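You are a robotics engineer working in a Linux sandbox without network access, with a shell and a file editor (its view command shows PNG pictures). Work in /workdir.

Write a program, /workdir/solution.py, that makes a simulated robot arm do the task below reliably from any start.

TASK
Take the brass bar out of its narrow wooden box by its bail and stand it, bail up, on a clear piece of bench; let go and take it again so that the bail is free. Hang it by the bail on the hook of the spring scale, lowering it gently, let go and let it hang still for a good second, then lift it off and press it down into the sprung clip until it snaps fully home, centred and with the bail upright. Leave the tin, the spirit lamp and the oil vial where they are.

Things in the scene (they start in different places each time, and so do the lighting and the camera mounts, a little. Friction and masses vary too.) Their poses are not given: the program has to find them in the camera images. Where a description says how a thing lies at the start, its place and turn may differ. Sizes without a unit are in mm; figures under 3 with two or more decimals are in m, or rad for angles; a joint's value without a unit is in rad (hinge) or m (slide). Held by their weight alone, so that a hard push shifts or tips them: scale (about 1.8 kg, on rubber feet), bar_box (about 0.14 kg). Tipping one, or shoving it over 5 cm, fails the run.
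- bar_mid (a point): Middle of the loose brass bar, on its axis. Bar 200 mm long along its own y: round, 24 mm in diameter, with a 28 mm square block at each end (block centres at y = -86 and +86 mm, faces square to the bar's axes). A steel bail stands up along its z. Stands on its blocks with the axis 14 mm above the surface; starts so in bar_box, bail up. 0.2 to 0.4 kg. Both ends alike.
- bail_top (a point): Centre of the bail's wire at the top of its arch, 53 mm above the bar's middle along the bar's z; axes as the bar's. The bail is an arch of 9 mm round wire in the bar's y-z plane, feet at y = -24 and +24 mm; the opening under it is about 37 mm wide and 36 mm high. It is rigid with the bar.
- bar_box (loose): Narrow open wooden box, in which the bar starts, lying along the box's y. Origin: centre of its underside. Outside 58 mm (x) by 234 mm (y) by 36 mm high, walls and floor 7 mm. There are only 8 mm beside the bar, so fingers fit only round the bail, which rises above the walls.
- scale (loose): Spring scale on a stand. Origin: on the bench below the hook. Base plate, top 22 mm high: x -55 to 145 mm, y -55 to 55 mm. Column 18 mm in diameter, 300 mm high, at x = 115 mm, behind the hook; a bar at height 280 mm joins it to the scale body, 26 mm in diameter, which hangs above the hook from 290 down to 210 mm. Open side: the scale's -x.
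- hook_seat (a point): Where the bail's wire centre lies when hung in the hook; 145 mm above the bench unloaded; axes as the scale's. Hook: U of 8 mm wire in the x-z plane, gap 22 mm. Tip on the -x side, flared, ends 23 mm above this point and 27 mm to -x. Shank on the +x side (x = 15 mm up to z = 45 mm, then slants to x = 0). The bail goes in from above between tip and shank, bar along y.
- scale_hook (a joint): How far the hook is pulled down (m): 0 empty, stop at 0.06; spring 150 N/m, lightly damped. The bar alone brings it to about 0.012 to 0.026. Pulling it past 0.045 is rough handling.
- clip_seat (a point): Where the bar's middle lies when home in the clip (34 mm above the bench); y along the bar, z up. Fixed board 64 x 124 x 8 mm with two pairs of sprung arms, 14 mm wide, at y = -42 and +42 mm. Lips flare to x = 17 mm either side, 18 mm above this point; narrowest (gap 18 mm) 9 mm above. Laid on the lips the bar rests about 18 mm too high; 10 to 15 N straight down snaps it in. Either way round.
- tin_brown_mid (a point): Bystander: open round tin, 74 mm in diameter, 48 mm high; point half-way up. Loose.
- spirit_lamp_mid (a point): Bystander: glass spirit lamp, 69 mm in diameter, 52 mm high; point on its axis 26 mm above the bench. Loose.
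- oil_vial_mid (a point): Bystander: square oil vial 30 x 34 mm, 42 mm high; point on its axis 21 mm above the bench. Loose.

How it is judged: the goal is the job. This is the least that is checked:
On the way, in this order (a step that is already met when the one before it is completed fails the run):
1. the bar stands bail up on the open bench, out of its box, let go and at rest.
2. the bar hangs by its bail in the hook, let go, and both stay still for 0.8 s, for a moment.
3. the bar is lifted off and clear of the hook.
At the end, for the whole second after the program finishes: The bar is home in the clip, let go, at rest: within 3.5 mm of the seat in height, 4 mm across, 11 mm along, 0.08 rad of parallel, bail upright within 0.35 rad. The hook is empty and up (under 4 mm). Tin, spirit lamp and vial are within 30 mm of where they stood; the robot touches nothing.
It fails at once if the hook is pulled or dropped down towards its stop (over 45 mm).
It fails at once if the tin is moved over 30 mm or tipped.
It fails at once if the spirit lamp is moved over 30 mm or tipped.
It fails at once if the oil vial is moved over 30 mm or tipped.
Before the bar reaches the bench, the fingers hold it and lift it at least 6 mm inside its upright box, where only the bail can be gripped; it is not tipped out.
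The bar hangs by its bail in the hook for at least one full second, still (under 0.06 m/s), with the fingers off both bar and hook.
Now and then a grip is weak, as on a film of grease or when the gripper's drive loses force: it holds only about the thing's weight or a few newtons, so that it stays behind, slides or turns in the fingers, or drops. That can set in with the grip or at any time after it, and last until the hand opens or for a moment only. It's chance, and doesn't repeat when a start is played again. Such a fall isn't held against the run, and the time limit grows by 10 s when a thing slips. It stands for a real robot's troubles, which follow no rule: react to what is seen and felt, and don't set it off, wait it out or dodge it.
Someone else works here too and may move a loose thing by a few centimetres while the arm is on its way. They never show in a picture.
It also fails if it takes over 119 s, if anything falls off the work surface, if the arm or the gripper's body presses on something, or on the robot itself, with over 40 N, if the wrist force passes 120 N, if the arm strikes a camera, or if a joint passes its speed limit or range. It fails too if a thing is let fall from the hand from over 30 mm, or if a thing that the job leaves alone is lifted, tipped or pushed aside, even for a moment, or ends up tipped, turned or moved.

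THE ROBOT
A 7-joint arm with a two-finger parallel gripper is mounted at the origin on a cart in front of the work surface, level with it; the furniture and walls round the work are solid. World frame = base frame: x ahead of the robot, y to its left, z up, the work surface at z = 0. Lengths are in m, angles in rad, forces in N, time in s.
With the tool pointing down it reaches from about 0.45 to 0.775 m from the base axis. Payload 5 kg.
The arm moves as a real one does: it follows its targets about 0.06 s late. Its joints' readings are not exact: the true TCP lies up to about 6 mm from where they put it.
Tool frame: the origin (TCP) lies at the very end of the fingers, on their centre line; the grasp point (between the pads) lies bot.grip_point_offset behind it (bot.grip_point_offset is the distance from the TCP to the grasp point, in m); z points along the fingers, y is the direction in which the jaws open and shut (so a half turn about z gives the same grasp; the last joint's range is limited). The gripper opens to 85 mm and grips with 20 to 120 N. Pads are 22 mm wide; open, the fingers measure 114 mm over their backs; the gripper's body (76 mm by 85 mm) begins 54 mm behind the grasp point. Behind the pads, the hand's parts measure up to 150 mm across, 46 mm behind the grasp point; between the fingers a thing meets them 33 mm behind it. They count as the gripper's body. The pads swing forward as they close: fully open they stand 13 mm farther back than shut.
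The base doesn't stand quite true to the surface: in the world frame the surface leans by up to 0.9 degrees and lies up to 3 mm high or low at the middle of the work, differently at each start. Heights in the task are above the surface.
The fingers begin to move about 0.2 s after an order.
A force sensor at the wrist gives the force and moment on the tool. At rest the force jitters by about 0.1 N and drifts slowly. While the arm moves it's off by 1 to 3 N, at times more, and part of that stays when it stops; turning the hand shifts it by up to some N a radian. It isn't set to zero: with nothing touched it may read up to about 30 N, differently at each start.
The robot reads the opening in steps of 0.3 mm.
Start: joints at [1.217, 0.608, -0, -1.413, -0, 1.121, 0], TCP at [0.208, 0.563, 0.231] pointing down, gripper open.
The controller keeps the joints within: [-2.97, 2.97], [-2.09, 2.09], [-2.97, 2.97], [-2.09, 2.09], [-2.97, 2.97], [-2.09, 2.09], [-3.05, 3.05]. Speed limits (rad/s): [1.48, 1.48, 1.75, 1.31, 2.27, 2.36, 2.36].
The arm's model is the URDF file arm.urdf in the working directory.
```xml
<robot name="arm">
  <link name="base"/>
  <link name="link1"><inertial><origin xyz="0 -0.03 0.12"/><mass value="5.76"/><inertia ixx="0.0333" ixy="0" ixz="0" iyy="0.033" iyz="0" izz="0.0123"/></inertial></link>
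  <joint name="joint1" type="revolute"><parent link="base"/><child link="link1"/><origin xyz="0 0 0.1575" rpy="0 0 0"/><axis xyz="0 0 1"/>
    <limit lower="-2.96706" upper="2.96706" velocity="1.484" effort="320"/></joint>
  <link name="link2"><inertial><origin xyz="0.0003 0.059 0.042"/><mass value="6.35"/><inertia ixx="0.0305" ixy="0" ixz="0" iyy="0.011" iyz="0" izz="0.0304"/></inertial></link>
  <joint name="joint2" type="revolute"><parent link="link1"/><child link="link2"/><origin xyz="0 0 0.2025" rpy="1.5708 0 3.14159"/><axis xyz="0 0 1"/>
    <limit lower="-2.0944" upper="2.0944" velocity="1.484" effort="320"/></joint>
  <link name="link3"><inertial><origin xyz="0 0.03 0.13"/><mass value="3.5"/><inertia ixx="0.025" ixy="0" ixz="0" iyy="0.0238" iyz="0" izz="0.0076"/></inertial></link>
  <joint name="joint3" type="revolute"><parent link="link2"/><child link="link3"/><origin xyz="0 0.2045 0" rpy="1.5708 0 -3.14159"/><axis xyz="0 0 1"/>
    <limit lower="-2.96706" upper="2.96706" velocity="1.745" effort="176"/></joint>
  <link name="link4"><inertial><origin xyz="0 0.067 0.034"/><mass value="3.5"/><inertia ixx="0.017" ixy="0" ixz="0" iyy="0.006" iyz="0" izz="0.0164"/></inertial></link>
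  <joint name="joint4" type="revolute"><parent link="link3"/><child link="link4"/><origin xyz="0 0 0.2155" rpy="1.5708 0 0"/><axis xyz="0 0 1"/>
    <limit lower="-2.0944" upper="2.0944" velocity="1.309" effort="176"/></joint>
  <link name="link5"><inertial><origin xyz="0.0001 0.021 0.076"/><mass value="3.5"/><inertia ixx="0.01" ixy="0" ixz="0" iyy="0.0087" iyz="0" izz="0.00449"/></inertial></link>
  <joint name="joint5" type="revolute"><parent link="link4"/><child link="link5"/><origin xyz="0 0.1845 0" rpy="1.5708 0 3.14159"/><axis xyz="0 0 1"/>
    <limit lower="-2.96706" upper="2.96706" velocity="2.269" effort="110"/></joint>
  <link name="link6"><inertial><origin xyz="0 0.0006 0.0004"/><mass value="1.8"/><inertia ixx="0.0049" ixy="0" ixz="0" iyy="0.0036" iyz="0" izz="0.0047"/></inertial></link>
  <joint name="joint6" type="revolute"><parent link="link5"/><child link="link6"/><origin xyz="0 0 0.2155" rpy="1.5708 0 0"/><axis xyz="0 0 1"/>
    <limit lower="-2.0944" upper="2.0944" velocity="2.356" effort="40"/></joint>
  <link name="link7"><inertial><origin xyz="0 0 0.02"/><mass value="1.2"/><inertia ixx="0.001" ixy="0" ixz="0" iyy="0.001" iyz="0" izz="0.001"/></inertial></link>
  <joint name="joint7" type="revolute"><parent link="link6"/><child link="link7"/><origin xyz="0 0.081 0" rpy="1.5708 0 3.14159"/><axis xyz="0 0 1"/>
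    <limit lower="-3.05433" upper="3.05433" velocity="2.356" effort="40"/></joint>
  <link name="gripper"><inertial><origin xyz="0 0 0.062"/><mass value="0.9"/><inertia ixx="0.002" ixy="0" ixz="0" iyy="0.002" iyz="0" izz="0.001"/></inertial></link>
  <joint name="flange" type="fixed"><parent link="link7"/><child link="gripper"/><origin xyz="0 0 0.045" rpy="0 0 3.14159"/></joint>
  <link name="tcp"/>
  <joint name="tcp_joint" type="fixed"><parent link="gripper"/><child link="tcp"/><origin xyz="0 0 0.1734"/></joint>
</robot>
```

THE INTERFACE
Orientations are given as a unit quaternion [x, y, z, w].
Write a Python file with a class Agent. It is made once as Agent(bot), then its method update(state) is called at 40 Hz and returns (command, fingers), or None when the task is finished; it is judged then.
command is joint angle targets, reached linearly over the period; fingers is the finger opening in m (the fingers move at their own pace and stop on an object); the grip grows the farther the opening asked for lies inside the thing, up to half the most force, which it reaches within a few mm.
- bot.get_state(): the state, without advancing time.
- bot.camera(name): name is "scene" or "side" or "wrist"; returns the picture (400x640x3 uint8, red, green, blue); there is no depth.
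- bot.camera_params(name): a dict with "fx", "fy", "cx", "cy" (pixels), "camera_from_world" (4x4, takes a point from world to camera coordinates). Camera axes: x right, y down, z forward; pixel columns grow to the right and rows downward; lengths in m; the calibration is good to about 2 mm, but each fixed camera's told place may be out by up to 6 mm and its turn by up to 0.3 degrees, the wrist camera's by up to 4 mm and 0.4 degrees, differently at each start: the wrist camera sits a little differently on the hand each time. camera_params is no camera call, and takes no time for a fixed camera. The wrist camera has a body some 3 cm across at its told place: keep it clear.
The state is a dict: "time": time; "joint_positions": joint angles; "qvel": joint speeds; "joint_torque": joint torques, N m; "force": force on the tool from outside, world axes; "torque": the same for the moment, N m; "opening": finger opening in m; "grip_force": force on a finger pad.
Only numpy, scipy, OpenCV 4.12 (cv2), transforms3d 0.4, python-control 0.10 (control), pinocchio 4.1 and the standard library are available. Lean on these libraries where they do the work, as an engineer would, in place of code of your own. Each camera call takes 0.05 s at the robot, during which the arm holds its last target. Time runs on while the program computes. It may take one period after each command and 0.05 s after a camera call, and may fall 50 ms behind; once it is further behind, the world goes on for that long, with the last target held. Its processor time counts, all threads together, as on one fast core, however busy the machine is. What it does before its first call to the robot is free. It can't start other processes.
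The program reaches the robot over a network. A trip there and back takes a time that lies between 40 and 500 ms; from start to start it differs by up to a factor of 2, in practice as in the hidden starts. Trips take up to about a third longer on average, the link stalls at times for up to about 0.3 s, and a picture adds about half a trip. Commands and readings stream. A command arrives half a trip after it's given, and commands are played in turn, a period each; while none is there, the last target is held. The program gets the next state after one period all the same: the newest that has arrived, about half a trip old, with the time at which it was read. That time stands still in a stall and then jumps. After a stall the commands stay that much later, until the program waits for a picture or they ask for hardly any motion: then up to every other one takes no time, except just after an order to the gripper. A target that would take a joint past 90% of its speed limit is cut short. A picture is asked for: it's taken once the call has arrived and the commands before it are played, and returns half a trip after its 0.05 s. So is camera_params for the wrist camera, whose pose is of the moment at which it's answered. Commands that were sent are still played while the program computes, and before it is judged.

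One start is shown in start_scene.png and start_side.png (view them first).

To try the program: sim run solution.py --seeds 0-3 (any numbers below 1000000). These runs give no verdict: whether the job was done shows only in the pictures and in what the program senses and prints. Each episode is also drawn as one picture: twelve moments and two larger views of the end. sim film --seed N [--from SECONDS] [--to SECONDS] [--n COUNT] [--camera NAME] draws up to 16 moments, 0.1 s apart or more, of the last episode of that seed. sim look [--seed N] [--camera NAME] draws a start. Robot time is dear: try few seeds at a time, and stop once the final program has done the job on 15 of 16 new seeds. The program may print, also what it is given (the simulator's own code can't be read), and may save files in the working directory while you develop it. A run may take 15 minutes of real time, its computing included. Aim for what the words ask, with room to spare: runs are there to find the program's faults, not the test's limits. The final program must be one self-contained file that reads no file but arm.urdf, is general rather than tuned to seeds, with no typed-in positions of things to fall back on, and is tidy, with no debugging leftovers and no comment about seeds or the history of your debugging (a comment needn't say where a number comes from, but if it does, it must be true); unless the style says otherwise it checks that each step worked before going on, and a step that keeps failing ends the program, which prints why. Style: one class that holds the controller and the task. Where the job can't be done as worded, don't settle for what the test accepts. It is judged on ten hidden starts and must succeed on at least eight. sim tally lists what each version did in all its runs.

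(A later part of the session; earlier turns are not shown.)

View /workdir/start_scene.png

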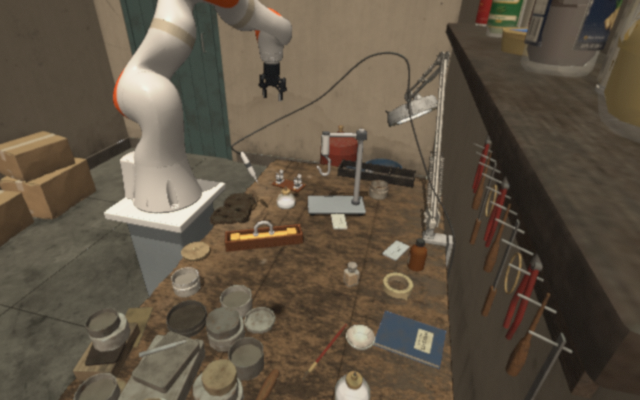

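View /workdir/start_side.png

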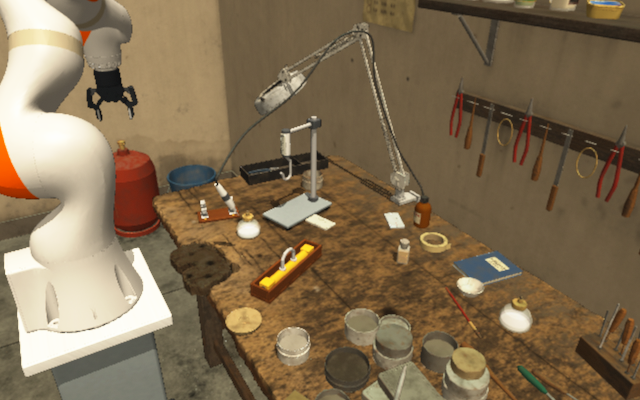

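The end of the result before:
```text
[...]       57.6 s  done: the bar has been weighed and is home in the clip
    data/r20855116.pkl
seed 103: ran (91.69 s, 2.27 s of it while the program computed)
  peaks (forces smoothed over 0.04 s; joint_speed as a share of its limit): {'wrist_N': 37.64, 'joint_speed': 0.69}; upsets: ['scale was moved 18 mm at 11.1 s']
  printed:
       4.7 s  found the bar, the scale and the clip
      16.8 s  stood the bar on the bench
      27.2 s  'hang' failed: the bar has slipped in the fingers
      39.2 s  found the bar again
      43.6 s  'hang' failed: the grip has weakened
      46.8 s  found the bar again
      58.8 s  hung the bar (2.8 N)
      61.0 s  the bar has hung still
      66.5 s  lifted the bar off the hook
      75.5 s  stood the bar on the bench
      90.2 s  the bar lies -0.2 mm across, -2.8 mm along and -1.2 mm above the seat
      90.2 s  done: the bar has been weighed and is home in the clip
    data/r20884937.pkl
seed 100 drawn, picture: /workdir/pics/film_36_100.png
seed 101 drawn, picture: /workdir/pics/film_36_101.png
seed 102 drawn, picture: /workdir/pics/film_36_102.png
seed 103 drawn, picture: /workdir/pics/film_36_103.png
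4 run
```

```bash
cd /workdir && python dev/show.py trace r20886699 22 27.5 6; echo; python dev/show.py trace r20886699 39 41.5 2; echo;  python dev/show.py trace r20886699 72.5 74.8 2
```

```bash
cd /workdir && python dev/show.py trace r20884937 19.5 28 8; echo; python dev/show.py trace r20884937 42 44.5 2; python dev/show.py pics r20884937 6 26 | head -40
```

View /tmp/a.png

```text
22.01 [489.2  28.   84.6] 64.7 [  7.7 -18.   -2.8] [-0.1   0.06  0.44] 62.1 0 hang/take/look/go
22.17 [489.2  28.8  82.9] 44.9 [  8.  -19.   -0.1] [-0.11  0.07  0.44] 62.1 0 hang/take/look/go
22.32 [487.3  37.2  66.7] 33.2 [  7.8 -17.8  -2.5] [-0.08  0.07  0.45] 62.1 0 hang/take/look/go
22.47 [485.   47.5  46.8] 33.0 [  7.4 -17.6  -1.7] [-0.08  0.08  0.45] 62.1 0 hang/take/close_on/go
23.04 [483.5  54.6  33. ] 29.2 [  7.6 -18.1  -2.5] [-0.08  0.07  0.45] 62.1 0 hang/take/close_on/go
23.19 [483.5  54.6  33. ] 18.7 [  7.5 -18.3  -2.2] [-0.08  0.09  0.45] 62.1 0 hang/take/close_on/go
23.34 [483.3  55.9  30.3] 8.2 [  8.  -19.3  -1.6] [-0.07  0.07  0.45] 62.1 0 hang/take/close_on/go
23.49 [482.   60.8  20.4] 4.5 [  6.9 -17.   -3.2] [-0.07  0.07  0.46] 62.1 0 hang/take/close_on/go
23.64 [480.6  66.    9.7] 4.5 [  7.8 -17.9  -3.4] [-0.08  0.07  0.45] 62.1 0 hang/take/close_on/settle/wait_for
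23.79 [479.8  68.6   4.5] 4.5 [  7.3 -17.8  -3.1] [-0.08  0.08  0.44] 62.1 0 hang/take/close_on/wait_for
23.93 [479.9  68.5   4.5] 4.5 [  7.4 -18.1  -2.4] [-0.08  0.07  0.45] 62.1 0 hang/take/close_on/wait_for
24.09 [479.9  68.5   4.5] 4.5 [  7.4 -18.   -2.5] [-0.08  0.08  0.45] 62.1 0 hang/take/close_on/wait_for
24.23 [479.9  68.5   4.5] 4.5 [  7.5 -18.1  -2.6] [-0.07  0.07  0.44] 62.1 0 hang/take/close_on/wait_for
24.39 [479.9  68.5   4.5] 4.5 [  7.5 -18.   -2.7] [-0.08  0.07  0.45] 41.3 0 hang/take/close_on/wait_for
24.53 [480.   68.6   4.7] 4.5 [  7.2 -19.8   4.8] [0.07 0.59 0.49] 26.7 59 hang/take/close_on/wait_for
24.69 [480.   68.6   4.7] 4.7 [  7.2 -19.2   4.7] [0.07 0.64 0.49] 26.7 59 hang/check_hold/go
24.84 [480.   68.6   4.7] 8.4 [  7.1 -19.2   4.7] [0.06 0.63 0.48] 26.7 59 hang/check_hold/go
24.99 [480.   68.6   4.7] 18.7 [  7.8 -17.6  -1.6] [-0.18  0.25  0.49] 26.7 59 hang/check_hold/go
25.14 [479.9  68.4   7.4] 43.6 [  7.4 -17.9  -5.6] [-0.08 -0.52  0.44] 26.7 59 hang/check_hold/go
25.28 [479.8  68.5  15.6] 73.6 [  6.5 -19.1  -6.9] [-0.04 -0.62  0.45] 26.7 59 hang/check_hold/go
25.43 [480.   68.5  35.7] 101.3 [  8.  -20.2  -6.8] [-0.08 -0.59  0.46] 26.7 59 hang/check_hold/go
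25.58 [480.1  68.5  67.3] 115.1 [  8.8 -17.9  -5.5] [-0.08 -0.53  0.45] 26.7 59 hang/check_hold/go
25.74 [481.5  65.9  97.6] 122.4 [  4.6 -14.6  -5. ] [ 0.04 -0.21  0.42] 26.7 59 hang/check_hold/go
25.88 [493.6  39.1 113.4] 125.1 [  7.  -14.6  -3.7] [-0.21 -0.3   0.55] 26.7 59 hang/check_hold/go
26.03 [507.4  -9.6 121. ] 125.2 [ 11.3 -21.6  -6.8] [-0.54 -0.65  0.75] 26.7 59 recover/settle/wait_for
27.15 [511.4 -36.4 125.1] 124.0 [  8.9 -16.9  -5.1] [-0.54 -0.5   0.76] 26.7 61 er/get_rid_of_bar/put_down/check_hold/go
27.29 [511.4 -36.4 125.1] 116.6 [  8.9 -16.8  -5. ] [-0.54 -0.51  0.76] 26.7 61 er/get_rid_of_bar/put_down/check_hold/go
27.45 [510.8 -31.1 124. ] 109.1 [ 13.2 -24.3  -3.5] [-0.76 -0.93  0.81] 26.7 61 er/get_rid_of_bar/put_down/check_hold/go

39.03 [481.5  56.7  32.9] 13.5 [  7.8 -18.7  -1.9] [-0.06  0.07  0.44] 62.1 0 hang/take/close_on/go
39.08 [481.4  57.2  31.8] 9.9 [  7.7 -18.8  -1.6] [-0.06  0.09  0.44] 62.1 0 hang/take/close_on/go
39.13 [481.2  58.6  28.9] 6.7 [  7.4 -19.1  -1.9] [-0.07  0.08  0.45] 62.1 0 hang/take/close_on/go
39.18 [480.8  60.2  25.4] 4.7 [  7.9 -18.6  -2.5] [-0.07  0.08  0.45] 62.1 0 hang/take/close_on/go
39.23 [480.4  61.9  21.8] 4.0 [  8.1 -18.9  -3.5] [-0.08  0.08  0.45] 62.1 0 hang/take/close_on/go
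39.27 [480.   63.4  18.7] 4.0 [  8.4 -19.7  -2.9] [-0.07  0.07  0.44] 62.1 0 hang/take/close_on/go
39.33 [479.5  65.3  14.5] 4.0 [  7.6 -17.9  -3. ] [-0.07  0.08  0.45] 62.1 0 hang/take/close_on/go
39.38 [479.2  67.   11. ] 4.0 [  6.4 -17.1  -3.8] [-0.05  0.1   0.44] 62.1 0 hang/take/close_on/settle/wait_for
39.43 [478.8  68.4   8.1] 4.0 [  7.8 -18.3  -2.6] [-0.08  0.07  0.45] 62.1 0 hang/take/close_on/settle/wait_for
39.48 [478.5  69.5   5.6] 4.0 [  7.6 -17.7  -3.4] [-0.08  0.07  0.44] 62.1 0 hang/take/close_on/settle/wait_for
39.53 [478.3  70.1   4.2] 4.0 [  7.6 -17.7  -3.3] [-0.07  0.08  0.45] 62.1 0 hang/take/close_on/settle/wait_for
39.58 [478.3  70.3   3.9] 4.0 [  7.6 -17.8  -2.9] [-0.07  0.08  0.45] 62.1 0 hang/take/close_on/wait_for
39.63 [478.3  70.3   3.9] 4.0 [  7.7 -18.1  -2.8] [-0.07  0.08  0.44] 62.1 0 hang/take/close_on/wait_for
39.68 [478.3  70.3   3.9] 4.0 [  7.6 -17.9  -2.6] [-0.08  0.08  0.44] 62.1 0 hang/take/close_on/wait_for
39.73 [478.4  70.2   3.9] 4.0 [  7.6 -18.   -2.4] [-0.07  0.08  0.44] 62.1 0 hang/take/close_on/wait_for
39.78 [478.4  70.2   4. ] 4.0 [  7.8 -17.9  -2.5] [-0.07  0.08  0.45] 62.1 0 hang/take/close_on/wait_for
39.83 [478.4  70.2   4. ] 4.0 [  7.8 -17.9  -2.6] [-0.07  0.08  0.45] 62.1 0 hang/take/close_on/wait_for
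39.88 [478.4  70.2   4. ] 4.0 [  7.8 -18.   -2.5] [-0.06  0.08  0.45] 62.1 0 hang/take/close_on/wait_for
39.92 [478.4  70.2   3.9] 4.0 [  7.6 -18.2  -2.7] [-0.08  0.08  0.46] 62.1 0 hang/take/close_on/wait_for
39.98 [478.4  70.2   4. ] 4.0 [  7.6 -18.1  -2.5] [-0.06  0.08  0.45] 62.1 0 hang/take/close_on/wait_for
40.02 [478.4  70.2   4. ] 4.0 [  7.6 -17.9  -2.6] [-0.07  0.08  0.45] 60.7 0 hang/take/close_on/wait_for
40.08 [478.4  70.2   4. ] 4.0 [  7.7 -17.9  -2.9] [-0.08  0.08  0.44] 52.5 0 hang/take/close_on/wait_for
40.13 [478.4  70.2   4. ] 4.0 [  7.6 -18.2  -2.8] [-0.07  0.08  0.45] 45.0 0 hang/take/close_on/wait_for
40.18 [478.4  70.2   4. ] 4.0 [  7.6 -18.   -2.5] [-0.08  0.08  0.45] 37.7 0 hang/take/close_on/wait_for
40.23 [478.4  70.2   3.9] 4.0 [  7.8 -18.2  -2.6] [-0.07  0.08  0.44] 30.1 0 hang/take/close_on/wait_for
40.28 [478.5  70.3   4.1] 4.0 [  6.9 -18.6   2.9] [0.09 0.62 0.5 ] 26.7 59 hang/take/close_on/wait_for
40.33 [478.5  70.3   4.1] 4.0 [  7.2 -19.3   5.3] [0.11 0.64 0.5 ] 26.7 59 hang/take/close_on/wait_for
40.38 [478.4  70.3   4.1] 4.0 [  7.3 -19.3   4.9] [0.1  0.64 0.51] 26.7 59 hang/check_hold/go
40.43 [478.5  70.3   4.1] 4.1 [  7.4 -19.3   3.8] [-0.01  0.6   0.56] 26.7 59 hang/check_hold/go
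40.48 [478.5  70.3   4.1] 4.7 [  8.1 -18.   -4. ] [-0.16 -0.08  0.5 ] 27.5 30 hang/check_hold/go
40.52 [478.5  70.2   4. ] 5.2 [  8.4 -17.7  -1.6] [-0.27  0.19  0.5 ] 27.8 14 hang/check_hold/go
40.58 [478.4  70.3   4. ] 5.3 [  8.2 -17.7  -1.7] [-0.21  0.17  0.51] 27.8 11 recover/settle/wait_for
40.63 [478.4  70.2   4. ] 5.3 [  8.3 -17.8  -1.6] [-0.21  0.17  0.51] 27.8 10 recover/settle/wait_for
40.68 [478.4  70.2   4. ] 5.3 [  8.1 -17.5  -2.1] [-0.22  0.15  0.5 ] 27.8 10 recover/settle/wait_for
40.73 [478.4  70.2   4. ] 5.3 [  8.1 -17.6  -3.9] [-0.19  0.01  0.51] 27.8 10 recover/settle/wait_for
40.78 [478.4  70.2   4.4] 5.3 [  7.7 -17.6  -3.9] [-0.17  0.    0.5 ] 27.8 10 recover/settle/wait_for
40.83 [478.4  70.2   4.9] 5.3 [  7.8 -17.9  -3.4] [-0.11  0.02  0.5 ] 27.8 10 recover/settle/wait_for
40.88 [478.4  70.2   5.2] 5.3 [  7.7 -17.5  -3.5] [-0.1   0.01  0.5 ] 27.8 10 recover/get_rid_of_bar/go
41.35 [478.4  70.2   5.3] 5.3 [  8.1 -17.6  -3. ] [-0.19  0.09  0.52] 27.8 10 recover/get_rid_of_bar/go
41.40 [478.4  70.2   5.3] 5.3 [  8.1 -17.6  -3. ] [-0.19  0.09  0.52] 27.8 10 recover/get_rid_of_bar/go
41.45 [478.4  70.2   5.3] 5.3 [  8. -18.  -3.] [-0.2   0.08  0.51] 27.8 10 recover/get_rid_of_bar/go
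41.50 [478.4  70.3   5.3] 5.3 [  7.8 -17.8  -3.2] [-0.19  0.09  0.51] 27.8 10 recover/get_rid_of_bar/go

72.52 [454.  154.2  51.3] 43.0 [  7.1 -17.6  -3.3] [0.13 0.16 0.46] 50.0 0 _into_clip/take/close_on/settle/wait_for
72.57 [454.1 154.2  47.6] 43.0 [  7.7 -17.7  -5. ] [0.12 0.16 0.47] 50.0 0 _into_clip/take/close_on/settle/wait_for
72.62 [454.  154.2  44.7] 43.0 [  7.9 -17.7  -5.1] [0.14 0.15 0.47] 50.0 0 _into_clip/take/close_on/settle/wait_for
72.67 [454.  154.1  43.3] 43.0 [  7.7 -18.   -4.7] [0.13 0.16 0.48] 50.0 0 _into_clip/take/close_on/settle/wait_for
72.72 [454.  154.1  42.9] 43.0 [  8.  -18.4  -4.6] [0.14 0.15 0.48] 50.0 0 press_into_clip/take/close_on/wait_for
72.77 [454.  154.1  42.9] 43.0 [  8.1 -18.1  -4.2] [0.14 0.16 0.47] 50.0 0 press_into_clip/take/close_on/wait_for
72.81 [454.1 154.2  43. ] 43.0 [  7.7 -18.3  -4.2] [0.14 0.16 0.47] 50.0 0 press_into_clip/take/close_on/wait_for
72.87 [454.1 154.2  43. ] 43.0 [  7.8 -18.2  -4.2] [0.13 0.15 0.48] 50.0 0 press_into_clip/take/close_on/wait_for
72.92 [454.1 154.1  43. ] 43.0 [  7.8 -18.3  -4. ] [0.14 0.16 0.47] 50.0 0 press_into_clip/take/close_on/wait_for
72.97 [454.1 154.2  43. ] 43.0 [  7.8 -18.3  -4. ] [0.14 0.16 0.47] 50.0 0 press_into_clip/take/close_on/wait_for
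73.02 [454.1 154.1  43. ] 43.0 [  7.9 -18.4  -4.2] [0.14 0.15 0.47] 50.0 0 press_into_clip/take/close_on/wait_for
73.07 [454.1 154.2  43. ] 43.0 [  7.6 -18.3  -4. ] [0.14 0.15 0.47] 50.0 0 press_into_clip/take/close_on/wait_for
73.12 [454.1 154.2  43. ] 43.0 [  8.  -18.3  -4.2] [0.14 0.16 0.47] 50.0 0 press_into_clip/take/close_on/wait_for
73.17 [454.1 154.2  43. ] 43.0 [  7.8 -18.2  -4.2] [0.14 0.16 0.47] 47.5 0 press_into_clip/take/close_on/wait_for
73.22 [454.1 154.2  43. ] 43.0 [  7.9 -18.5  -4.2] [0.14 0.16 0.47] 40.5 0 press_into_clip/take/close_on/wait_for
73.27 [454.1 154.2  43. ] 43.0 [  7.9 -18.4  -4. ] [0.14 0.16 0.47] 32.9 0 press_into_clip/take/close_on/wait_for
73.32 [454.1 154.2  43. ] 43.0 [  7.8 -18.3  -4.3] [0.13 0.16 0.47] 25.6 0 press_into_clip/take/close_on/wait_for
73.37 [454.1 154.2  43. ] 43.0 [  7.9 -18.4  -4.2] [0.14 0.15 0.47] 18.0 0 press_into_clip/take/close_on/wait_for
73.42 [454.1 154.2  43. ] 43.0 [  7.7 -18.3  -4.1] [0.14 0.15 0.46] 10.4 0 press_into_clip/take/close_on/wait_for
73.47 [454.1 154.2  43.1] 43.0 [  5.8 -18.8   2.5] [0.49 0.12 0.51] 7.0 59 press_into_clip/take/close_on/wait_for
73.52 [454.1 154.2  43.1] 43.0 [  6.3 -18.5   1.8] [0.45 0.13 0.51] 7.0 59 press_into_clip/take/close_on/wait_for
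73.57 [454.1 154.1  43.1] 43.0 [  6.3 -18.8   1.7] [0.45 0.13 0.51] 7.0 59 ss_into_clip/carry_to_clip/check_hold/go
73.60 [454.1 154.2  43.1] 43.1 [  6.3 -18.5   1.6] [0.44 0.13 0.5 ] 7.0 59 ss_into_clip/carry_to_clip/check_hold/go
73.67 [454.1 154.2  43.1] 43.5 [  6.4 -18.7   0.9] [0.42 0.14 0.51] 7.0 59 ss_into_clip/carry_to_clip/check_hold/go
73.72 [454.1 154.2  43.1] 44.3 [  7.  -18.5  -4.5] [0.25 0.17 0.5 ] 7.9 26 ss_into_clip/carry_to_clip/check_hold/go
73.77 [454.1 154.2  43. ] 44.9 [  7.3 -18.6  -2.9] [0.27 0.16 0.49] 8.1 20 ss_into_clip/carry_to_clip/check_hold/go
73.82 [454.1 154.2  43. ] 45.0 [  7.1 -18.6  -2.9] [0.29 0.16 0.5 ] 8.1 18 recover/settle/wait_for
73.86 [454.  154.1  43. ] 45.0 [  7.2 -18.6  -2.9] [0.29 0.16 0.5 ] 8.1 18 recover/settle/wait_for
73.92 [454.  154.1  43.1] 45.0 [  7.7 -18.4  -5.4] [0.21 0.17 0.5 ] 8.1 18 recover/settle/wait_for
73.97 [454.  154.1  43.3] 45.0 [  7.8 -18.3  -6.4] [0.17 0.16 0.49] 8.1 18 recover/settle/wait_for
74.02 [454.  154.1  43.8] 45.0 [  7.7 -18.2  -6.4] [0.18 0.15 0.49] 8.1 17 recover/settle/wait_for
74.07 [454.  154.1  44.6] 45.0 [  7.5 -18.5  -5.9] [0.21 0.16 0.5 ] 8.1 17 recover/settle/wait_for
74.12 [454.1 154.1  44.9] 45.0 [  7.7 -18.5  -5.7] [0.21 0.15 0.5 ] 8.1 17 recover/get_rid_of_bar/go
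74.58 [454.  154.1  45. ] 45.0 [  7.5 -18.4  -5.2] [0.21 0.14 0.49] 8.1 17 recover/get_rid_of_bar/go
74.63 [454.  154.1  45. ] 45.0 [  7.4 -18.2  -5.1] [0.22 0.15 0.49] 8.1 17 recover/get_rid_of_bar/go
74.68 [454.  154.1  45. ] 45.0 [  7.5 -18.5  -5.1] [0.21 0.15 0.49] 8.1 17 recover/get_rid_of_bar/go
74.73 [454.  154.1  45. ] 45.0 [  7.6 -18.3  -5.2] [0.21 0.14 0.49] 8.1 17 recover/get_rid_of_bar/go
74.78 [454.1 154.1  45. ] 45.0 [  7.4 -18.5  -5.2] [0.22 0.15 0.49] 8.1 17 recover/get_rid_of_bar/release/wait_for
```

```text
20.02 [ 545.9 -205.5   36.6] 29.5 [ 1.3 -1.8 11.9] [-0.39 -0.18 -0.16] 62.1 0 hang/take/close_on/go
20.23 [ 546.6 -205.2   35.1] 15.3 [ 0.3 -1.9 12.6] [-0.39 -0.19 -0.15] 62.1 0 hang/take/close_on/go
20.43 [ 552.4 -201.7   22.3] 8.2 [ 2.3 -1.7 12.4] [-0.39 -0.19 -0.17] 62.1 0 hang/take/close_on/go
20.62 [ 558.  -198.3    9.5] 8.2 [ 2.1 -1.1 10.8] [-0.4  -0.18 -0.16] 62.1 0 hang/take/close_on/settle/wait_for
20.82 [ 558.6 -198.     8.2] 8.2 [ 1.1 -1.5 12.1] [-0.39 -0.17 -0.16] 62.1 0 hang/take/close_on/wait_for
21.02 [ 558.6 -198.     8.2] 8.2 [ 1.  -1.6 12. ] [-0.39 -0.18 -0.15] 62.1 0 hang/take/close_on/wait_for
21.23 [ 558.6 -198.     8.2] 8.2 [ 1.4 -1.3 11.7] [-0.39 -0.18 -0.15] 48.9 0 hang/take/close_on/wait_for
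21.42 [ 558.8 -198.     8.4] 8.2 [ 1.2 -1.9 15.1] [-0.33  0.04 -0.21] 26.7 59 hang/take/close_on/wait_for
21.63 [ 558.8 -198.     8.4] 8.7 [ 0.7 -1.5 17.4] [-0.38  0.3  -0.21] 26.7 59 hang/check_hold/go
21.82 [ 558.8 -198.     8.4] 15.6 [ 1.2 -1.6 16.4] [-0.41  0.29 -0.2 ] 26.7 59 hang/check_hold/go
22.03 [ 558.5 -198.    10.8] 40.3 [ 1.5 -0.9  7.9] [-0.4  -0.71 -0.16] 26.7 59 hang/check_hold/go
22.23 [ 558.5 -197.9   23.8] 79.9 [ 0.2 -1.5  8.1] [-0.38 -0.77 -0.15] 26.7 59 hang/check_hold/go
22.43 [ 558.8 -198.    58.4] 127.5 [-0.  -1.8  9.8] [-0.39 -0.7  -0.15] 26.7 59 hang/check_hold/go
22.62 [ 560.4 -198.    99.9] 193.0 [ 1.1 -3.   9. ] [-0.35 -0.8  -0.16] 26.7 59 hang/check_hold/go
22.82 [ 575.6 -198.1  156.9] 262.5 [ 2.1 -0.2  7.7] [-0.41 -0.75 -0.16] 26.7 59 hang/check_hold/go
23.02 [ 589.5 -197.8  225.4] 332.2 [1.9 0.3 8.9] [-0.42 -0.74 -0.17] 26.7 59 hang/check_hold/go
23.23 [ 591.3 -197.3  298.1] 399.8 [ 0.7 -2.2  8.3] [-0.42 -0.74 -0.17] 26.7 59 hang/check_hold/go
23.43 [ 581.3 -197.4  367.2] 436.1 [ 1.9 -2.8  9.8] [-0.41 -0.71 -0.17] 26.7 59 hang/check_hold/go
23.62 [ 558.8 -193.1  424. ] 438.7 [ 3.1 -3.9 12.6] [-0.62 -0.51 -0.1 ] 26.7 59 hang/check_hold/go
23.82 [ 507.3 -164.9  437.2] 438.8 [ 1.1 -0.7  9.1] [-0.35 -0.4  -0.1 ] 26.7 59 hang/check_hold/go
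24.02 [ 443.  -144.9  441.4] 394.3 [ 0.4  0.4 11. ] [-0.14 -0.16 -0.07] 26.7 59 hang/check_hold/go
24.23 [ 429.9 -142.5  423.6] 333.0 [ 1.   2.7 11.2] [-0.27 -0.08 -0.04] 26.7 59 hang/check_hold/go
24.43 [ 466.1 -143.5  366.1] 267.4 [ 2.3 -0.8  8.7] [-0.68 -0.17 -0.01] 26.7 59 hang/check_hold/go
24.62 [ 495.4 -142.3  302.5] 199.3 [3.7 0.6 7.8] [-0.76 -0.31 -0.05] 26.7 59 hang/check_hold/go
24.82 [ 515.4 -138.7  235.5] 138.6 [ 2.5  3.3 10.7] [-0.81 -0.45 -0.08] 26.7 59 hang/check_hold/go
25.02 [ 526.1 -132.4  167.2] 125.2 [0.7 0.6 7.2] [-0.85 -0.65 -0.11] 26.7 59 hang/check_hold/go
25.67 [ 528.4 -127.1  125.1] 124.9 [2.1 1.3 8.4] [-0.76 -0.68 -0.14] 26.7 59 hang/check_hold/go
25.85 [ 528.4 -127.1  125.1] 124.0 [2.  1.4 8.4] [-0.77 -0.68 -0.14] 26.7 59 hang/check_hold/go
26.51 [ 529.1 -149.5  123.8] 124.1 [2.2 1.3 8.3] [-0.75 -0.66 -0.13] 26.7 59 hang/check_hold/go
26.70 [ 529.8 -149.4  123.9] 124.6 [-0.3  2.1  8.2] [-0.53 -0.69 -0.17] 26.7 59 hang/check_hold/go
27.89 [ 573.3 -139.8  124.4] 124.6 [2.1 1.6 8.1] [-0.75 -0.66 -0.15] 26.4 67 recover/get_rid_of_bar/check_hold/go

42.02 [ 534.  -197.4   13.7] 4.8 [ 0.9  3.4 11.9] [-0.4  -0.16 -0.14] 62.1 0 hang/take/close_on/settle/wait_for
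42.08 [ 532.7 -196.1    9.6] 4.8 [ 1.4  3.6 10.3] [-0.39 -0.16 -0.13] 62.1 0 hang/take/close_on/settle/wait_for
42.13 [ 531.9 -195.2    6.7] 4.8 [ 2.1  3.4 10.3] [-0.4  -0.17 -0.13] 62.1 0 hang/take/close_on/settle/wait_for
42.18 [ 531.4 -194.8    5.2] 4.8 [ 0.9  2.4 10.6] [-0.39 -0.17 -0.14] 62.1 0 hang/take/close_on/settle/wait_for
42.22 [ 531.2 -194.6    4.8] 4.8 [ 1.3  2.2 11. ] [-0.39 -0.16 -0.14] 62.1 0 hang/take/close_on/wait_for
42.28 [ 531.3 -194.6    4.7] 4.8 [ 1.5  2.2 11.7] [-0.39 -0.17 -0.13] 62.1 0 hang/take/close_on/wait_for
42.33 [ 531.3 -194.7    4.7] 4.8 [ 1.4  2.4 11.8] [-0.4  -0.15 -0.13] 62.1 0 hang/take/close_on/wait_for
42.38 [ 531.3 -194.7    4.7] 4.8 [ 1.5  2.4 11.4] [-0.39 -0.16 -0.13] 62.1 0 hang/take/close_on/wait_for
42.43 [ 531.3 -194.7    4.8] 4.8 [ 1.3  2.5 11.7] [-0.39 -0.16 -0.14] 62.1 0 hang/take/close_on/wait_for
42.49 [ 531.3 -194.7    4.8] 4.8 [ 1.5  2.5 11.6] [-0.39 -0.16 -0.13] 62.1 0 hang/take/close_on/wait_for
42.53 [ 531.3 -194.7    4.8] 4.8 [ 1.3  2.8 11.7] [-0.4  -0.16 -0.14] 62.1 0 hang/take/close_on/wait_for
42.58 [ 531.3 -194.7    4.8] 4.8 [ 1.5  2.4 11.5] [-0.4  -0.16 -0.13] 62.1 0 hang/take/close_on/wait_for
42.63 [ 531.3 -194.7    4.8] 4.8 [ 1.5  2.7 11.9] [-0.39 -0.16 -0.13] 62.1 0 hang/take/close_on/wait_for
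42.68 [ 531.3 -194.7    4.8] 4.8 [ 1.3  2.2 11.4] [-0.39 -0.16 -0.14] 58.4 0 hang/take/close_on/wait_for
42.73 [ 531.3 -194.7    4.8] 4.8 [ 1.3  2.3 11.5] [-0.39 -0.16 -0.12] 51.4 0 hang/take/close_on/wait_for
42.78 [ 531.3 -194.7    4.8] 4.8 [ 1.4  2.5 11.6] [-0.39 -0.16 -0.13] 43.8 0 hang/take/close_on/wait_for
42.83 [ 531.3 -194.7    4.8] 4.8 [ 1.5  2.3 11.4] [-0.39 -0.16 -0.13] 37.7 0 hang/take/close_on/wait_for
42.88 [ 531.3 -194.7    4.8] 4.8 [ 1.3  2.6 11.4] [-0.39 -0.16 -0.13] 28.7 0 hang/take/close_on/wait_for
42.94 [ 531.4 -194.7    5. ] 4.8 [ 1.2  2.4 15.9] [-0.27  0.25 -0.1 ] 26.7 59 hang/take/close_on/wait_for
42.99 [ 531.4 -194.7    4.9] 4.8 [ 1.5  2.2 16.4] [-0.3   0.26 -0.11] 26.7 59 hang/take/close_on/wait_for
43.04 [ 531.4 -194.7    4.9] 4.8 [ 1.5  2.  16.7] [-0.29  0.26 -0.11] 26.7 59 hang/check_hold/go
43.08 [ 531.4 -194.7    4.9] 4.9 [ 1.9  2.3 16.4] [-0.3   0.26 -0.11] 26.7 59 hang/check_hold/go
43.13 [ 531.4 -194.7    5. ] 5.5 [ 1.6  2.1 16.5] [-0.29  0.26 -0.1 ] 26.7 59 hang/check_hold/go
43.18 [ 531.4 -194.7    5. ] 6.8 [ 1.6  1.8 16.7] [-0.3   0.26 -0.11] 26.7 59 hang/check_hold/go
43.23 [ 531.4 -194.7    4.9] 8.7 [ 1.7  2.2 16.6] [-0.29  0.26 -0.1 ] 26.7 59 hang/check_hold/go
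43.29 [ 531.4 -194.7    4.9] 11.1 [ 1.7  2.2 16.6] [-0.3   0.25 -0.11] 26.7 59 hang/check_hold/go
43.33 [ 531.4 -194.7    5. ] 14.3 [ 1.4  2.1 15.7] [-0.31  0.19 -0.11] 26.7 59 hang/check_hold/go
43.38 [ 531.4 -194.7    5. ] 18.9 [ 1.9  2.4 10.2] [-0.4  -0.33 -0.12] 26.7 59 hang/check_hold/go
43.43 [ 531.3 -194.7    5.4] 25.6 [1.5 2.6 9.6] [-0.37 -0.36 -0.13] 26.7 59 hang/check_hold/go
43.48 [ 531.3 -194.7    6.5] 34.1 [1.2 2.2 9.7] [-0.35 -0.31 -0.14] 27.5 29 hang/check_hold/go
43.54 [ 531.3 -194.7    8.7] 39.7 [0.5 2.9 9.3] [-0.37 -0.28 -0.13] 27.5 19 hang/check_hold/go
43.58 [ 531.2 -194.7   10.7] 40.8 [1.2 2.9 9.3] [-0.37 -0.28 -0.13] 27.5 18 recover/settle/wait_for
43.63 [ 531.2 -194.7   13.8] 40.8 [2.3 2.5 9.1] [-0.38 -0.27 -0.13] 27.5 17 recover/settle/wait_for
43.67 [ 531.3 -194.7   17.3] 40.8 [2.3 3.3 5.8] [-0.39 -0.95 -0.12] 26.4 66 recover/settle/wait_for
43.73 [ 531.2 -194.6   24.5] 40.8 [1.3 2.8 6.9] [-0.38 -0.85 -0.13] 26.4 66 recover/settle/wait_for
43.77 [ 531.2 -194.7   31.2] 40.8 [2.4 2.7 9.3] [-0.38 -0.61 -0.14] 26.4 66 recover/settle/wait_for
43.77 [ 531.2 -194.7   31.2] 40.8 [2.4 2.7 9.3] [-0.38 -0.61 -0.14] 26.4 66 recover/settle/wait_for
43.77 [ 531.2 -194.7   31.2] 40.8 [2.4 2.7 9.3] [-0.38 -0.61 -0.14] 26.4 66 recover/settle/wait_for
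43.77 [ 531.2 -194.7   31.2] 40.8 [2.4 2.7 9.3] [-0.38 -0.61 -0.14] 26.4 66 recover/settle/wait_for
43.98 [ 531.5 -194.8   40.9] 40.8 [1.4 2.6 8.4] [-0.39 -0.68 -0.13] 26.4 66 recover/look
44.45 [ 531.4 -194.8   40.7] 40.8 [1.6 2.7 8.7] [-0.38 -0.68 -0.13] 26.4 66 recover/get_rid_of_bar/go
44.49 [ 531.4 -194.8   40.7] 40.2 [1.5 2.6 8.6] [-0.38 -0.68 -0.13] 26.4 66 recover/get_rid_of_bar/go
6 11.8 BAR 0.97 1 [ 631.6 -152.1  112.9] d [ 0.1  0.4 -1. ] [ 0.6 -0.2  0.1]
7 18.7 BAR 0.91 2 [ 634.1 -155.2    9.1] d [-3.9 -0.2 -3.4] [ 0.1  0.1 -0.3]
8 19.8 BAR 0.93 2 [ 631.3 -156.5   11.8] d [0.3 3.  2.6] [ 0.2 -0.   0.1]
9 25.5 BAR 0.91 1 [512.1 -44.5 128.8] d [-0.1 -0.5 -0.2] [-0.9  0.1 -0.1]
9 25.5 SCALE 0.80 2 [621.5 -44.   -1.1] d [ -2.5 -21.8  -1.1] [-0.  -0.8 -0.1]
10 26.3 BAR 0.91 1 [512.3 -66.9 126.4] d [0. 0. 0.] [-0.1  0.  -0. ]
10 26.3 SCALE 0.80 2 [621.8 -43.4  -1. ] d [0.4 0.6 0.1] [ 0.1 -0.1 -0. ]
11 27.2 BAR 0.87 21 [551.9 -60.2 107.7] d [ -0.1   1.9 -19.9] [ 8.6 -0.2 -0.3]
12 27.9 BAR 0.85 1 [551.4 -60.2 106.3] d [ 0.1 -0.3 -1.4] [1.4 0.  0. ]
13 29.3 BAR 0.83 1 [513.2 -68.1 105.5] d [-0.1 -0.1 -0.1] [ 0.2  0.2 -0. ]
14 30.5 BAR 0.92 1 [ 470.9 -134.6  102.5] d [ 0.1  0.  -0.1] [ 0.2 -0.1  0.2]
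15 39.2 BAR 0.93 22 [ 469.5 -132.8    5.1] d [-0.6 -3.8 -8.7] [  1.1  -3.4 179.9]
16 40.3 BAR 0.92 2 [ 470.  -133.     5.1] d [ 0.2 -0.5 -0. ] [-0.3  0.2  0. ]
17 41.3 BAR 0.91 2 [ 472.  -135.5    5.2] d [-0.3 -3.2 -0.1] [-0.  -0.2  0. ]
18 44.4 BAR 0.93 1 [ 472.  -135.4   37.8] d [-0.   0.4 -3.4] [-0.1 -0.   0. ]
19 46.8 BAR 0.93 22 [ 471.2 -133.8    7.1] d [ 0.6  1.7 -1. ] [ 0.8  0.1 -0.1]
20 47.9 BAR 0.91 2 [ 470.3 -132.8    5.5] d [ 0.1  1.4 -1.5] [-0.3  0.1  0. ]
21 48.9 BAR 0.91 2 [ 472.4 -135.4    7.1] d [-0.4 -3.3  1.5] [ 0.2 -0.2  0.1]
22 52.6 BAR 0.91 1 [512.6 -65.7 127.6] d [0.  0.7 1.4] [ 0.7  0.  -0.1]
22 52.6 SCALE 0.82 2 [621.7 -43.8  -1. ] d [-0.1 -0.4 -0. ] [-0.  0. -0.]
23 53.6 BAR 0.91 1 [556.5 -57.5 127.5] d [-0.1  0.   0.6] [0.3 0.1 0.1]
23 53.6 SCALE 0.85 2 [621.1 -43.4  -0.9] d [-0.5  0.6  0.2] [0.  0.1 0. ]
24 55.7 BAR 0.90 1 [619.6 -44.1  97.5] d [-0.1 -0.2 -0.7] [0.1 0.1 0.1]
24 55.7 SCALE 0.89 2 [621.2 -43.   -0. ] d [0.2 0.3 0.8] [ 0.2 -0.   0.1]
25 57.6 BAR 0.90 1 [620.1 -43.5  76.9] d [-0.   0.   0.5] [ 0.1 -0.   0. ]
25 57.6 HOOK 0.89 2 [621.3 -43.2 -13.6] d [ -0.1  -0.3 -13.5] [ 0. -0.  0.]
```

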